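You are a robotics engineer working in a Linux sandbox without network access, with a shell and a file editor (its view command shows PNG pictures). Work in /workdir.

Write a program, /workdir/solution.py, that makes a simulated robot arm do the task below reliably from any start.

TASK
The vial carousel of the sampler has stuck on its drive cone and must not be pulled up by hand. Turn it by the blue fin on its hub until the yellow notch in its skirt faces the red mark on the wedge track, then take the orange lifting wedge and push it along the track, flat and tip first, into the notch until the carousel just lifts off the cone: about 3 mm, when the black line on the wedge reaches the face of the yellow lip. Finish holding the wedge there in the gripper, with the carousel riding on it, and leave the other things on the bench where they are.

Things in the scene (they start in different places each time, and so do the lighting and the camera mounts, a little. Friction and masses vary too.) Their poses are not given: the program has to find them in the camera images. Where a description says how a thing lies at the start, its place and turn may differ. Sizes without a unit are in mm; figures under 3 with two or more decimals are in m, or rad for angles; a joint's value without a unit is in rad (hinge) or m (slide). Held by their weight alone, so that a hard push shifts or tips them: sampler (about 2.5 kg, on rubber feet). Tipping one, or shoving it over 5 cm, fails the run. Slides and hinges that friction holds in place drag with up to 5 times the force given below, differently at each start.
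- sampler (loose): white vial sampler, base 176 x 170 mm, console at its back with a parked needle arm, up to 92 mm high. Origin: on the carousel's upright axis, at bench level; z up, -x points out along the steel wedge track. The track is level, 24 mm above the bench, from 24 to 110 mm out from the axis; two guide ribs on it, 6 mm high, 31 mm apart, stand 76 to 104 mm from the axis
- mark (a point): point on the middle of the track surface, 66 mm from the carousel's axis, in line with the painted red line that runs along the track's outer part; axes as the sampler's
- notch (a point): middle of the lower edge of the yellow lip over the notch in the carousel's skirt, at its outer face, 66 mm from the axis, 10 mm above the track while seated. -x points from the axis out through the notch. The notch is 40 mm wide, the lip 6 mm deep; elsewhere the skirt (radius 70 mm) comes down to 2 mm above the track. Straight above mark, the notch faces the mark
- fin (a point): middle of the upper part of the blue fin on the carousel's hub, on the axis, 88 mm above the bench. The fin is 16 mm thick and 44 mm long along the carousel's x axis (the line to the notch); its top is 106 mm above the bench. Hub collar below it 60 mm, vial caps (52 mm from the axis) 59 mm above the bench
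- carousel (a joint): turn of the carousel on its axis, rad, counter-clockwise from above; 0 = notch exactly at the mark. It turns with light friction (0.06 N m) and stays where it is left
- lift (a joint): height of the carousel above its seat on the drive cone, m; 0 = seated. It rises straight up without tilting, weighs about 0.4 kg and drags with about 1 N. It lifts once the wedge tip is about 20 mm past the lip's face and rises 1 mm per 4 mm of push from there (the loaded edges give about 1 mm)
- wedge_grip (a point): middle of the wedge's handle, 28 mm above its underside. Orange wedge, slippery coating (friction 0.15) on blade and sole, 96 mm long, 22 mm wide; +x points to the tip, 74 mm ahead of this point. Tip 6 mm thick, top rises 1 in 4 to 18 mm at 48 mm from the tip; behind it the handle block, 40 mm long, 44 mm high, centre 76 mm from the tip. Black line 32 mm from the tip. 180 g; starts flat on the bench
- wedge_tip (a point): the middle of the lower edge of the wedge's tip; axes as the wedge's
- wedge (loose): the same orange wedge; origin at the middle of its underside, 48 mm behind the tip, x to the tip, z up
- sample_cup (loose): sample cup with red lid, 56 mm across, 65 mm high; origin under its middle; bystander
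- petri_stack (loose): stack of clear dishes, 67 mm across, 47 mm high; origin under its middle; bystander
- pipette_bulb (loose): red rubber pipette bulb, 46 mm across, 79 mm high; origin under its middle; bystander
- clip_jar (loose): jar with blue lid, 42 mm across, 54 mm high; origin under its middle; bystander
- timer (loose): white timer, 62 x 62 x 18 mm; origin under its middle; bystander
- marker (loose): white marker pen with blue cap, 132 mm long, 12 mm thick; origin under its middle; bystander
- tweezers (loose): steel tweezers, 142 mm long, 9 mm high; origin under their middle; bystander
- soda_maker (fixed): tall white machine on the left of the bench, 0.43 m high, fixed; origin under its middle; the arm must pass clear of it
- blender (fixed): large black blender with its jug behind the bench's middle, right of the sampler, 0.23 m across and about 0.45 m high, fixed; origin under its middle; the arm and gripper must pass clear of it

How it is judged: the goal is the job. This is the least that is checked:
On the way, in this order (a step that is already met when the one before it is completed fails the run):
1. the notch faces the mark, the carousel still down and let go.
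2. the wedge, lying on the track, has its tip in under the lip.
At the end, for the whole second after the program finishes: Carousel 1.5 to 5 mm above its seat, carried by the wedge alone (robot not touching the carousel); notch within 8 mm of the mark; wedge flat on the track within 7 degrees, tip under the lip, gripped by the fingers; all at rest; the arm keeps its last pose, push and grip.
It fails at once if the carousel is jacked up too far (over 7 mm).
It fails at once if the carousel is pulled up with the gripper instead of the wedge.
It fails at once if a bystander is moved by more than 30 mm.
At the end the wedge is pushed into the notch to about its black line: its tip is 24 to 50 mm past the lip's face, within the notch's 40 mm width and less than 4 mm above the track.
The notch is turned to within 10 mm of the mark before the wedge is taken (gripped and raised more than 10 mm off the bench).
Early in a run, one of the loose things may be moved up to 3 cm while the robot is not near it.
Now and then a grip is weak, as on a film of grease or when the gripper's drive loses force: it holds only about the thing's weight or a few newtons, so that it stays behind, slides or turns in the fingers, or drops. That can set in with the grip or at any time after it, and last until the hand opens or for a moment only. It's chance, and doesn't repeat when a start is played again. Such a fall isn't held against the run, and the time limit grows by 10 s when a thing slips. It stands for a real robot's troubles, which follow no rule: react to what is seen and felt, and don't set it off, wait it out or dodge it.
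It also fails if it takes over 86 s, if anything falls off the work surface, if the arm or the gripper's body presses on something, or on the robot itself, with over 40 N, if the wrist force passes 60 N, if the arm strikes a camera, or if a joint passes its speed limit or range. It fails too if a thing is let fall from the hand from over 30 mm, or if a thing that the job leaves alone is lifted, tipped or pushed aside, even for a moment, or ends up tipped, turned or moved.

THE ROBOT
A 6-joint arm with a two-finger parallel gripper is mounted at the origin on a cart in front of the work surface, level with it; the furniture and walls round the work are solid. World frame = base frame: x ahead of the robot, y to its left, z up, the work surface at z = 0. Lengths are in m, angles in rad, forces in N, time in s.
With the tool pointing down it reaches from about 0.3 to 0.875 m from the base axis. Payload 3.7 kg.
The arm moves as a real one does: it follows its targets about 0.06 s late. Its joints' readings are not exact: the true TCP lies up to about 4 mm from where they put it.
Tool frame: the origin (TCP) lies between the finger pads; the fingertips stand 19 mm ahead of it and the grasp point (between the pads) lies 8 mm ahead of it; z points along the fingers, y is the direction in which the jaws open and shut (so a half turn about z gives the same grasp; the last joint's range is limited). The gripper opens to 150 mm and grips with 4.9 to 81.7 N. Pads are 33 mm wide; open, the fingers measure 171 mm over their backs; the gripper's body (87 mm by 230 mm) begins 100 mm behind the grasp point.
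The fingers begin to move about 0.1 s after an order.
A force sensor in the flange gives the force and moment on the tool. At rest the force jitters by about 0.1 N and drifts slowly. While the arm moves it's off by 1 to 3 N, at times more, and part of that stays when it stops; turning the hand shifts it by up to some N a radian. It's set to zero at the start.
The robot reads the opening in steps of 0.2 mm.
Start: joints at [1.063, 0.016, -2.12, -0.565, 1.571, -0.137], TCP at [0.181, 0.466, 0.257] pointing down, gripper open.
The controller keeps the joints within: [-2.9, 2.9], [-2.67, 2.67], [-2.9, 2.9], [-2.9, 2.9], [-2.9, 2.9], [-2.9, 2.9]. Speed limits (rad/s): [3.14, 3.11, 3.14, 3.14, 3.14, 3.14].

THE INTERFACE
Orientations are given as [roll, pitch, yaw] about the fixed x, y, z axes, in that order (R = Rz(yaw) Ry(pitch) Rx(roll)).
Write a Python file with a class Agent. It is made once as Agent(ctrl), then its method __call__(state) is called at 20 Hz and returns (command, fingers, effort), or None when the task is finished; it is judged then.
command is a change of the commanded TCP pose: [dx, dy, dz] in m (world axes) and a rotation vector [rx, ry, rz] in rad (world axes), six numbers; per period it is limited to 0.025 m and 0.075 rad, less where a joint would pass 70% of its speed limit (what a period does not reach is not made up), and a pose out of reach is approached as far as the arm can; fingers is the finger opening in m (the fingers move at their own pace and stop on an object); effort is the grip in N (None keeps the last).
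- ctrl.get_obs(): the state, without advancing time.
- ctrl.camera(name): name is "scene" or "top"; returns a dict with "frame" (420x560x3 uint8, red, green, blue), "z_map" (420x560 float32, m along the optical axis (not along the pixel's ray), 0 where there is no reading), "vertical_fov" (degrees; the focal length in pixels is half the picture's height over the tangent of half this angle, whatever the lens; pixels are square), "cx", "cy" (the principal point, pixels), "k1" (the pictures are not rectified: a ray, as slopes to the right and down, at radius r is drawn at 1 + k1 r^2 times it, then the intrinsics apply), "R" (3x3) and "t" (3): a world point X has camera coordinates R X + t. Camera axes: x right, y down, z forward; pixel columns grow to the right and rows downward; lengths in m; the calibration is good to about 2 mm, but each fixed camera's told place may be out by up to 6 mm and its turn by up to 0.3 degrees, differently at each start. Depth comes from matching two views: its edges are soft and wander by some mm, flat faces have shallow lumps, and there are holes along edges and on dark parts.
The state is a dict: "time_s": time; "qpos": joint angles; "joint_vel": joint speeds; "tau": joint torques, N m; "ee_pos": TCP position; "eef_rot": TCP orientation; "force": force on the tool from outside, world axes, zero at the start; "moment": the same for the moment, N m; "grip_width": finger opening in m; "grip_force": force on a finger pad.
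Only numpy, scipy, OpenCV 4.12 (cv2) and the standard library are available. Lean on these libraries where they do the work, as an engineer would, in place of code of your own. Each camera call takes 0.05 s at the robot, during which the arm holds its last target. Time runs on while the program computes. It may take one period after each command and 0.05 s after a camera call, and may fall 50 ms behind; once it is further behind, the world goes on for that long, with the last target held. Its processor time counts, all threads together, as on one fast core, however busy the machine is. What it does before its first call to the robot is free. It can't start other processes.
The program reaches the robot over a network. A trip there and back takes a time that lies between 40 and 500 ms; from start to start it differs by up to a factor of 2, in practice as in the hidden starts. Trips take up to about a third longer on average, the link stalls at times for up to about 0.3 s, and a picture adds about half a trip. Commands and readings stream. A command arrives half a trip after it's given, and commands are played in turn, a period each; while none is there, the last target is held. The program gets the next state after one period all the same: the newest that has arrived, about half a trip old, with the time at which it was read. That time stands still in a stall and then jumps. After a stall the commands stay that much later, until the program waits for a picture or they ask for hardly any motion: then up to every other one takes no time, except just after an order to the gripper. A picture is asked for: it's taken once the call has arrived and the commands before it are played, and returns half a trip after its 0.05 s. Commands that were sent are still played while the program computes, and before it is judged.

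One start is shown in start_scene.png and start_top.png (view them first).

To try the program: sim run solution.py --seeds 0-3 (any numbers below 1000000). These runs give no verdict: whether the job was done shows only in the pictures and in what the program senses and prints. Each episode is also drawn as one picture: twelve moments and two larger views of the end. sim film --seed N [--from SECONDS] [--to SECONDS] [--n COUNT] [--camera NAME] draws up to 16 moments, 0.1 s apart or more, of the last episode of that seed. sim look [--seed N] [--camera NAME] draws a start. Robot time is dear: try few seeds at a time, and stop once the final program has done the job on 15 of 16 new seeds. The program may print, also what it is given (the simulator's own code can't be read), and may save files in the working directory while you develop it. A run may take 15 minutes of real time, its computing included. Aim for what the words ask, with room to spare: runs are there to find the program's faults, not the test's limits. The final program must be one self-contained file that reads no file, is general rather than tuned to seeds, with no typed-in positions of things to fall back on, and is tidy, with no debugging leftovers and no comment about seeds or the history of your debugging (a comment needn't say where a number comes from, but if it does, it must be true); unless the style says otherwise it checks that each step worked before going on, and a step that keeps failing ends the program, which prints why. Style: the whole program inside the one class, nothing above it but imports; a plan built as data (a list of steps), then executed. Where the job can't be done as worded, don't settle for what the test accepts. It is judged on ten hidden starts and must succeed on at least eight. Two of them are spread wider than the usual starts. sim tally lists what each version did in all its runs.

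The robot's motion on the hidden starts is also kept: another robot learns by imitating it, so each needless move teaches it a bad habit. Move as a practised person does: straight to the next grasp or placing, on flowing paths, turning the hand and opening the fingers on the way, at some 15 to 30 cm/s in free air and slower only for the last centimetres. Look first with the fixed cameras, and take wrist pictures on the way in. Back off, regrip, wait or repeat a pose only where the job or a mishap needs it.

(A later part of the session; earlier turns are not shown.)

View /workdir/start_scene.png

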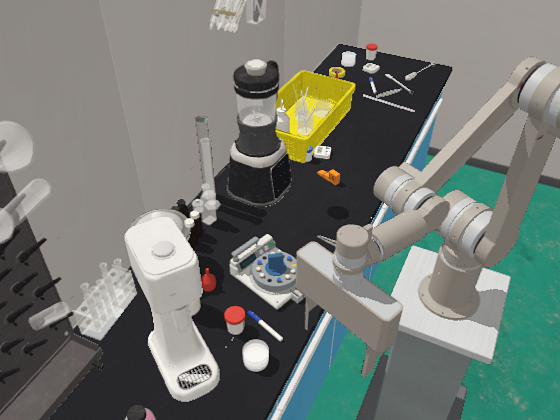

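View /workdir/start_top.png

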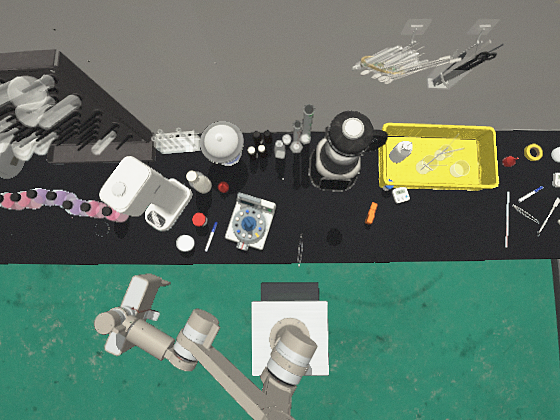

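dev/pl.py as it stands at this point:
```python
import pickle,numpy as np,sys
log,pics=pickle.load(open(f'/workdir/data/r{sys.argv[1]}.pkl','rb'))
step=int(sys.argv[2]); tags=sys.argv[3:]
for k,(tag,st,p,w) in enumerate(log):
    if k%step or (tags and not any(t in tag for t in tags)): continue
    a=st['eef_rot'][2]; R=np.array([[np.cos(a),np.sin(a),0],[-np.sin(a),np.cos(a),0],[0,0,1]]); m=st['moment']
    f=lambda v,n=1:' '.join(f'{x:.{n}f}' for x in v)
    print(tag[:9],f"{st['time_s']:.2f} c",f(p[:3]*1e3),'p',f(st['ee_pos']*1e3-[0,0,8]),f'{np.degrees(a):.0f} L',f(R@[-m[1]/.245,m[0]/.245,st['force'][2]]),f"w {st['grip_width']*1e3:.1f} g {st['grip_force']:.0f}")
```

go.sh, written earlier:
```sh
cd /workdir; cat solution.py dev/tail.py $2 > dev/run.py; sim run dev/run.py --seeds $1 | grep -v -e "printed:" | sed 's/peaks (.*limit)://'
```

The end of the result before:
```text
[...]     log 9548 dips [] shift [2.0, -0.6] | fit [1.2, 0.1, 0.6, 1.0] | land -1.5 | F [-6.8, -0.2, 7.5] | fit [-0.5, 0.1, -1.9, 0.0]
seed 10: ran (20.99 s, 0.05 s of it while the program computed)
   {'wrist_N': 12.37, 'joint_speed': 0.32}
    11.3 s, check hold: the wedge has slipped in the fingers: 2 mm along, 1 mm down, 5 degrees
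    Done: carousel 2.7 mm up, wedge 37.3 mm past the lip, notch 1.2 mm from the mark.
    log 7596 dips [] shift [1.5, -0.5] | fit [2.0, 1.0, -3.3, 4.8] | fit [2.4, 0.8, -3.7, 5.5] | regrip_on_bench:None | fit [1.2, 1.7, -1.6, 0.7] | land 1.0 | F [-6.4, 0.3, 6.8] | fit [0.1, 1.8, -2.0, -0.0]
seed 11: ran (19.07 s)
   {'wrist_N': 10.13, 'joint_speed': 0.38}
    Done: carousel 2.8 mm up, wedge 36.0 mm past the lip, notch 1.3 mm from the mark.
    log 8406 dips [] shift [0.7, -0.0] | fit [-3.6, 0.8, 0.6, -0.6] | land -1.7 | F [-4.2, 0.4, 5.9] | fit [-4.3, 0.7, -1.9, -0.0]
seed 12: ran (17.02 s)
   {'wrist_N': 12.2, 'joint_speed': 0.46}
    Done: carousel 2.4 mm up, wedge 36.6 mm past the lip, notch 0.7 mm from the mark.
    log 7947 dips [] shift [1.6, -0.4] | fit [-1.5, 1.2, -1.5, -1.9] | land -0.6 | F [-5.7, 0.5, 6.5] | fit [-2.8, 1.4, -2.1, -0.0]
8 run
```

```bash
cd /workdir; python3 dev/pl.py 7596 2 carry 2>/dev/null| head -18; bash dev/go.sh 13-28; ls -t pics | grep film | grep _10.png
```

```text
carry_wed 9.17 c 391.0 -216.3 30.2 p 391.1 -215.7 30.7 -16 L -0.3 -0.7 -2.1 w 21.7 g 60
carry_wed 9.27 c 391.0 -215.6 33.0 p 391.1 -215.7 30.8 -16 L -0.2 -0.3 -2.3 w 21.7 g 60
carry_wed 9.37 c 391.0 -213.1 42.1 p 391.2 -215.7 31.0 -16 L -0.2 -0.2 -3.0 w 21.7 g 60
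carry_wed 9.47 c 390.8 -206.0 55.3 p 390.7 -215.1 32.7 -16 L -0.1 -0.4 -4.0 w 21.7 g 60
carry_wed 9.57 c 390.5 -190.8 65.1 p 390.2 -212.7 40.2 -16 L -0.2 -0.5 -3.9 w 21.7 g 60
carry_wed 9.67 c 390.1 -167.2 68.6 p 391.0 -207.2 54.2 -16 L -0.1 -0.8 -2.0 w 21.7 g 60
carry_wed 9.77 c 389.6 -139.7 69.0 p 392.3 -194.2 67.3 -16 L -0.0 -0.9 -1.2 w 21.7 g 60
carry_wed 9.87 c 389.1 -111.7 69.0 p 392.0 -171.4 72.1 -16 L -0.1 -0.6 -1.4 w 21.7 g 60
carry_wed 9.97 c 388.5 -83.7 69.0 p 390.4 -143.1 71.3 -16 L -0.3 -0.3 -2.7 w 21.7 g 60
carry_wed 10.07 c 388.0 -55.7 69.0 p 389.2 -114.3 70.2 -16 L -0.4 -0.2 -2.7 w 21.7 g 60
carry_wed 10.17 c 387.5 -27.7 69.0 p 388.7 -86.2 70.0 -15 L -0.2 -0.2 -1.2 w 21.7 g 60
carry_wed 10.27 c 387.0 0.3 69.0 p 388.2 -58.2 70.0 -15 L -0.3 -0.3 -1.3 w 21.7 g 60
carry_wed 10.37 c 386.5 28.3 69.0 p 387.7 -30.1 70.0 -15 L -0.2 -0.3 -2.7 w 21.7 g 60
carry_wed 10.47 c 385.9 55.3 69.0 p 387.2 -2.1 70.0 -15 L -0.3 -0.3 -2.8 w 21.7 g 60
carry_wed 10.57 c 385.6 76.5 69.0 p 386.5 25.9 70.1 -15 L -0.4 -0.2 -3.6 w 21.7 g 60
carry_wed 10.67 c 385.3 87.4 69.0 p 386.0 53.1 70.5 -14 L -0.4 0.1 -3.0 w 21.7 g 60
carry_wed 10.77 c 385.3 90.1 69.0 p 385.9 75.5 71.0 -14 L -0.5 0.5 -1.1 w 21.7 g 60
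carry_wed 14.02 c 386.3 34.0 31.5 p 386.9 34.3 31.4 -14 L -0.2 -0.8 1.0 w 21.7 g 60
seed 13: ran (17.29 s, 0.07 s of it while the program computed)
   {'wrist_N': 11.22, 'joint_speed': 0.39}
    Done: carousel 2.7 mm up, wedge 35.6 mm past the lip, notch 0.8 mm from the mark.
    log 8137 dips [] shift [0.7, -0.6] | carry 0.082 | fit [-1.4, 1.2, -0.6, 0.2] | land -1.2 | F [-4.6, 0.5, 7.3] | fit [-2.2, 1.3, -2.1, 0.0]
seed 14: ran (17.3 s, 0.07 s of it while the program computed)
   {'wrist_N': 10.76, 'joint_speed': 0.32}
    Done: carousel 2.6 mm up, wedge 34.3 mm past the lip, notch 0.2 mm from the mark.
    log 7832 dips [] shift [3.1, -1.5] | fit [2.0, 2.4, -0.7, 1.8] | land -0.6 | F [-3.6, -0.0, 6.3] | fit [1.7, 2.5, -2.1, 0.0]
seed 15: ran (17.72 s, 0.05 s of it while the program computed)
   {'wrist_N': 10.98, 'joint_speed': 0.32}
    Done: carousel 3.0 mm up, wedge 42.7 mm past the lip, notch 0.9 mm from the mark.
    log 8776 dips [] shift [0.6, 1.9] | fit [1.1, 0.6, -0.5, 0.5] | land -0.0 | F [-5.8, 0.1, 3.2] | fit [-4.4, 0.7, -2.1, -0.0]
seed 16: ran (21.61 s, 0.05 s of it while the program computed)
   {'wrist_N': 11.32, 'joint_speed': 0.32}
    10.9 s, carry wedge: the grip has lost its force
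    Done: carousel 3.2 mm up, wedge 37.1 mm past the lip, notch 0.7 mm from the mark.
    log 1288 dips [] shift [1.1, -1.3] | fit [5.6, -0.4, -3.8, 1.0] | regrip_on_bench:None | fit [-2.1, 1.8, -3.1, 1.8] | land 1.0 | F [-4.8, 0.3, 6.9] | fit [-2.8, 2.2, -2.3, 0.0]
seed 17: ran (18.38 s)
   {'wrist_N': 10.64, 'joint_speed': 0.32}
    Done: carousel 2.2 mm up, wedge 40.6 mm past the lip, notch 1.0 mm from the mark.
    log 8301 dips [] shift [1.1, -2.4] | fit [-2.1, 3.1, 2.4, 1.1] | land -2.4 | F [-3.5, -0.1, -1.4] | fit [-8.4, 2.7, -1.6, 0.0]
seed 18: ran (19.19 s, 0.06 s of it while the program computed)
   {'wrist_N': 9.69, 'joint_speed': 0.32}
    Done: carousel 2.7 mm up, wedge 37.5 mm past the lip, notch 0.5 mm from the mark.
    log 8071 dips [] shift [1.1, -0.6] | fit [2.3, 0.2, -1.3, 0.9] | land -0.9 | F [-3.9, 0.5, 6.6] | fit [1.3, 0.4, -2.2, -0.0]
seed 19: ran (17.47 s)
   {'wrist_N': 12.43, 'joint_speed': 0.32}
    Done: carousel 2.5 mm up, wedge 37.3 mm past the lip, notch 0.8 mm from the mark.
    log 9946 dips [] shift [1.0, -2.3] | fit [-0.8, 1.7, -0.9, -1.1] | land -0.8 | F [-5.4, 0.4, 5.6] | fit [-2.2, 1.8, -2.1, -0.0]
seed 20: ran (18.82 s)
   {'wrist_N': 9.8, 'joint_speed': 0.32}
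    Done: carousel 3.0 mm up, wedge 35.8 mm past the lip, notch 1.2 mm from the mark.
    log 16 dips [] shift [0.6, 1.5] | fit [0.3, -0.5, -0.1, 0.8] | land -1.3 | F [-3.9, 0.4, 5.0] | fit [0.3, -0.4, -2.1, 0.0]
seed 21: ran (21.32 s)
   {'wrist_N': 9.39, 'joint_speed': 0.36}
    10.6 s, carry wedge: the grip has lost its force
    Done: carousel 2.9 mm up, wedge 35.1 mm past the lip, notch 0.7 mm from the mark.
    log 6285 dips [('carry_wedge', 10.1, 48)] shift [0.3, 1.0] | fit [-1.9, -0.2, 1.5, 2.1] | regrip_on_bench:None | fit [-2.6, 0.2, -0.2, -0.3] | land -0.5 | F [-3.6, 0.3, 5.5] | fit [-2.9, 0.2, -2.0, -0.0]
seed 22: ran (17.75 s)
   {'wrist_N': 21.4, 'joint_speed': 0.32}
    Done: carousel 3.4 mm up, wedge 37.8 mm past the lip, notch 0.7 mm from the mark.
    log 5894 dips [] shift [0.1, 1.2] | fit [1.0, 2.6, 2.1, 3.0] | land -1.1 | F [-4.6, -0.0, 3.6] | fit [1.3, 2.3, -1.8, 0.0]
seed 23: ran (20.57 s, 0.06 s of it while the program computed)
   {'wrist_N': 11.91, 'joint_speed': 0.4}
    17.9 s, check lift: the carousel is 2.1 mm up
    Done: carousel 3.2 mm up, wedge 41.1 mm past the lip, notch 0.3 mm from the mark.
    log 8563 dips [] shift [0.4, 1.9] | fit [-2.0, 0.9, 0.2, 0.1] | land -1.2 | F [-5.4, 0.5, 7.4] | fit [-2.6, 0.8, -2.0, -0.0] | F [-5.0, 0.3, 5.6] | fit [-3.0, 0.9, -2.0, -0.0]
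seed 24: ran (18.15 s)
   {'wrist_N': 11.32, 'joint_speed': 0.33}
    Done: carousel 2.4 mm up, wedge 39.5 mm past the lip, notch 0.8 mm from the mark.
    log 8104 dips [] shift [2.5, -2.9] | fit [-1.6, 2.9, 0.5, 1.7] | land -1.4 | F [-3.1, -0.0, -1.6] | fit [-7.4, 2.7, -1.9, 0.0]
seed 25: ran (17.54 s, 0.05 s of it while the program computed)
   {'wrist_N': 11.12, 'joint_speed': 0.32}
    Done: carousel 3.2 mm up, wedge 35.9 mm past the lip, notch 0.9 mm from the mark.
    log 3896 dips [] shift [0.7, 0.8] | fit [1.5, 0.6, -1.0, 1.4] | land -0.5 | F [-4.2, 0.1, 6.1] | fit [0.9, 0.7, -2.1, 0.0]
seed 26: ran (19.18 s, 0.05 s of it while the program computed)
   {'wrist_N': 15.02, 'joint_speed': 0.32}
    Done: carousel 2.7 mm up, wedge 38.8 mm past the lip, notch 0.7 mm from the mark.
    log 3316 dips [] shift [4.0, -2.2] | fit [-0.9, 0.6, -0.2, 1.7] | land -0.6 | F [-7.2, 0.2, 8.6] | fit [-2.7, 0.7, -2.1, 0.0]
seed 27: ran (17.97 s, 0.06 s of it while the program computed)
   {'wrist_N': 10.42, 'joint_speed': 0.32}
    Done: carousel 3.3 mm up, wedge 35.9 mm past the lip, notch 0.9 mm from the mark.
    log 3585 dips [] shift [2.7, -2.7] | fit [0.4, 1.6, 0.3, 0.5] | land -0.9 | F [-4.4, 0.2, -0.1] | fit [1.3, 1.7, -2.0, 0.0]
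seed 28: ran (18.89 s, 0.05 s of it while the program computed)
   {'wrist_N': 15.88, 'joint_speed': 0.35}
    Done: carousel 3.0 mm up, wedge 35.2 mm past the lip, notch 0.0 mm from the mark.
    log 2806 dips [] shift [1.7, -4.9] | fit [-0.5, 1.0, -1.2, -0.1] | land -0.3 | F [-3.9, 0.3, 5.9] | fit [-0.2, 1.2, -2.1, -0.0]
16 run
film_33_10.png
```

```bash
cd /workdir; python3 dev/pl.py 5894 2 grip_fin turn release set_on | tail -42; echo; python3 dev/pl.py 8104 2 push check_w
```

View /workdir/pics/film_33_10.png

```text
grip_fin 3.74 c 487.4 84.7 90.1 p 487.6 85.2 102.4 54 L 0.0 0.1 -0.1 w 52.1 g 0
grip_fin 3.84 c 487.4 84.7 90.0 p 487.0 85.2 93.2 54 L 0.0 0.0 -1.2 w 52.1 g 0
grip_fin 3.94 c 487.4 84.7 90.0 p 487.2 85.2 90.2 54 L 0.1 0.1 -0.3 w 48.2 g 0
grip_fin 4.04 c 487.4 84.7 90.0 p 487.7 85.2 90.5 54 L 0.1 0.1 0.7 w 32.8 g 0
turn_caro 4.14 c 487.8 84.4 89.2 p 488.6 84.1 91.3 54 L 0.2 -9.1 -4.5 w 16.3 g 10
turn_caro 4.24 c 487.8 84.3 89.2 p 488.3 84.6 91.2 54 L -2.5 -3.3 -1.5 w 16.1 g 7
turn_caro 4.34 c 487.8 84.2 89.2 p 488.3 84.6 91.2 54 L -2.4 -4.3 -0.0 w 15.8 g 25
turn_caro 4.44 c 487.8 84.2 89.2 p 488.3 84.6 90.9 54 L -3.2 -4.1 1.7 w 15.8 g 25
turn_caro 4.54 c 487.8 84.0 89.2 p 488.3 84.6 90.7 53 L -3.6 -4.0 1.7 w 15.8 g 25
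turn_caro 4.64 c 487.8 84.0 89.2 p 488.3 84.6 90.7 50 L -5.2 -1.3 5.6 w 15.8 g 25
turn_caro 4.74 c 487.7 83.9 89.2 p 488.3 84.7 90.7 45 L -7.1 1.2 8.0 w 15.8 g 25
turn_caro 4.84 c 487.5 83.8 89.2 p 488.2 84.8 90.6 40 L -8.6 2.5 12.1 w 15.8 g 25
turn_caro 4.94 c 487.3 83.8 89.2 p 488.1 85.0 90.6 34 L -10.0 3.4 14.2 w 15.8 g 25
turn_caro 5.04 c 487.1 83.7 89.2 p 488.0 85.2 90.5 28 L -11.2 3.8 17.3 w 15.8 g 25
turn_caro 5.14 c 486.8 83.7 89.2 p 487.9 85.3 90.5 23 L -11.2 3.5 18.8 w 15.8 g 25
turn_caro 5.24 c 486.6 83.7 89.2 p 487.7 85.5 90.5 17 L -10.9 3.2 18.6 w 15.8 g 25
turn_caro 5.34 c 486.4 83.7 89.2 p 487.6 85.7 90.5 12 L -8.4 2.7 15.6 w 15.8 g 25
turn_caro 5.44 c 486.2 83.7 89.2 p 487.5 85.8 90.6 8 L -6.3 2.5 13.9 w 15.8 g 25
release 5.54 c 486.2 83.7 89.2 p 487.4 85.9 90.6 7 L -4.3 2.4 12.0 w 15.8 g 25
release 5.64 c 486.2 83.7 89.2 p 487.3 85.9 90.6 7 L -2.9 2.3 10.6 w 15.8 g 25
release 5.74 c 486.2 83.7 89.2 p 487.3 85.9 90.6 7 L -2.4 2.3 10.3 w 15.8 g 25
set_on_tr 11.46 c 329.8 4.3 69.0 p 330.2 4.4 69.8 6 L -0.1 0.1 -1.4 w 21.7 g 60
set_on_tr 11.56 c 329.5 6.4 69.0 p 330.2 4.4 69.8 6 L -0.1 0.2 -1.4 w 21.7 g 60
set_on_tr 11.66 c 328.7 13.3 69.0 p 330.2 4.4 69.8 6 L -0.1 0.2 -1.2 w 21.7 g 60
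set_on_tr 11.76 c 327.2 25.1 69.0 p 330.3 4.8 69.8 6 L -0.1 -0.1 -1.4 w 21.7 g 60
set_on_tr 11.86 c 325.5 38.9 69.0 p 330.2 8.7 69.9 6 L -0.1 -0.3 -1.2 w 21.7 g 60
set_on_tr 11.96 c 323.9 52.0 68.8 p 329.3 18.5 69.9 6 L -0.0 -0.1 -0.6 w 21.7 g 60
set_on_tr 12.06 c 323.1 61.7 67.6 p 328.0 31.9 70.1 6 L -0.0 0.1 -1.3 w 21.7 g 60
set_on_tr 12.16 c 323.4 66.1 65.0 p 326.3 46.0 70.2 6 L -0.1 0.2 -1.3 w 21.7 g 60
set_on_tr 12.26 c 324.4 66.9 61.5 p 324.4 58.1 69.7 6 L -0.2 0.5 -2.0 w 21.7 g 60
set_on_tr 12.36 c 325.3 67.0 58.5 p 324.4 65.5 68.4 7 L -0.2 0.4 -1.1 w 21.7 g 60
set_on_tr 12.46 c 325.8 67.1 56.9 p 325.4 67.6 64.9 7 L -0.1 0.3 -0.8 w 21.7 g 60
set_on_tr 12.56 c 326.0 67.1 56.5 p 326.2 67.7 60.8 6 L -0.0 0.1 -0.6 w 21.7 g 60
set_on_tr 12.66 c 326.3 67.1 56.1 p 327.0 67.7 58.2 6 L 0.0 0.2 -0.9 w 21.7 g 60
set_on_tr 12.76 c 327.0 67.2 55.4 p 327.5 67.7 57.4 6 L -0.0 0.2 -1.2 w 21.7 g 60
set_on_tr 12.86 c 327.7 67.3 54.7 p 327.9 67.7 57.7 6 L -0.1 0.1 -1.2 w 21.7 g 60
set_on_tr 12.96 c 328.4 67.4 54.0 p 328.3 67.7 57.7 6 L -0.1 0.2 -1.0 w 21.7 g 60
set_on_tr 13.06 c 329.1 67.5 53.3 p 328.8 67.7 56.8 6 L -0.1 0.2 -1.4 w 21.7 g 60
set_on_tr 13.16 c 329.8 67.5 52.6 p 329.7 67.7 56.0 6 L -0.1 0.2 -1.3 w 21.7 g 60
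set_on_tr 13.26 c 330.3 67.6 52.1 p 330.5 67.8 55.2 6 L -0.1 0.2 -1.1 w 21.7 g 60
set_on_tr 13.36 c 330.6 67.6 51.8 p 331.2 68.0 54.5 6 L -0.1 0.2 -1.2 w 21.7 g 60
set_on_tr 13.46 c 330.7 67.6 52.9 p 332.1 68.1 54.0 6 L 0.2 0.1 2.5 w 21.7 g 60

push_wedg 13.89 c 396.4 106.9 52.6 p 395.4 107.4 53.2 1 L -0.0 -0.0 1.0 w 21.7 g 55
push_wedg 13.99 c 399.2 106.9 52.6 p 395.6 107.4 52.8 1 L 0.0 0.0 -0.2 w 21.7 g 55
push_wedg 14.09 c 403.2 107.0 52.5 p 395.8 107.3 52.9 1 L -0.2 0.0 -0.3 w 21.7 g 55
push_wedg 14.19 c 407.2 107.0 52.5 p 397.9 107.4 52.9 1 L -0.2 0.0 -0.1 w 21.7 g 55
push_wedg 14.29 c 411.2 107.1 52.5 p 401.7 107.4 53.1 1 L -0.0 0.0 -1.8 w 21.7 g 55
push_wedg 14.39 c 415.2 107.1 52.4 p 406.2 107.5 53.5 1 L 0.0 0.0 -1.2 w 21.7 g 55
push_wedg 14.49 c 419.2 107.2 52.4 p 410.3 107.5 53.8 1 L 0.0 -0.0 -2.2 w 21.7 g 55
push_wedg 14.59 c 422.6 107.2 52.3 p 414.2 107.5 53.8 1 L 0.0 -0.0 -2.2 w 21.7 g 55
push_wedg 14.69 c 425.3 107.2 52.3 p 418.2 107.6 53.6 1 L -0.3 0.0 0.9 w 21.7 g 55
push_wedg 14.79 c 427.7 107.3 52.3 p 422.1 107.7 53.7 1 L -1.9 -0.0 4.2 w 21.7 g 55
push_wedg 14.89 c 429.6 107.3 52.4 p 425.1 107.7 53.5 1 L -1.8 0.1 4.8 w 21.7 g 55
push_wedg 14.99 c 431.4 107.3 52.4 p 427.4 107.8 53.4 1 L -1.6 0.0 4.6 w 21.7 g 55
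push_wedg 15.09 c 433.2 107.3 52.5 p 429.3 107.8 53.3 1 L -1.8 0.1 4.8 w 21.7 g 55
push_wedg 15.19 c 435.0 107.4 52.5 p 430.9 107.8 53.2 1 L -1.9 0.1 3.5 w 21.7 g 55
push_wedg 15.29 c 436.8 107.4 52.5 p 432.3 107.8 52.9 1 L -2.3 0.2 3.3 w 21.7 g 55
push_wedg 15.39 c 438.6 107.4 52.5 p 433.9 107.8 52.8 1 L -2.8 0.1 1.6 w 21.7 g 55
push_wedg 15.49 c 440.4 107.4 52.5 p 435.6 107.8 52.8 1 L -3.1 0.1 0.5 w 21.7 g 55
push_wedg 15.59 c 442.2 107.4 52.5 p 437.4 107.8 52.7 1 L -3.3 0.1 0.0 w 21.7 g 55
push_wedg 15.69 c 444.0 107.5 52.5 p 439.3 107.8 52.8 1 L -3.2 0.1 -1.3 w 21.7 g 55
push_wedg 15.79 c 445.8 107.5 52.4 p 441.2 107.8 52.8 1 L -3.1 0.1 -1.8 w 21.7 g 55
push_wedg 15.89 c 447.3 107.5 52.4 p 443.0 107.9 52.8 1 L -3.1 0.0 -2.7 w 21.7 g 55
push_wedg 15.99 c 447.9 107.5 52.3 p 445.0 107.9 52.9 1 L -3.0 0.1 -2.9 w 21.7 g 55
push_wedg 16.09 c 448.2 107.5 52.2 p 446.8 107.9 52.9 1 L -3.0 -0.0 -2.9 w 21.7 g 55
```

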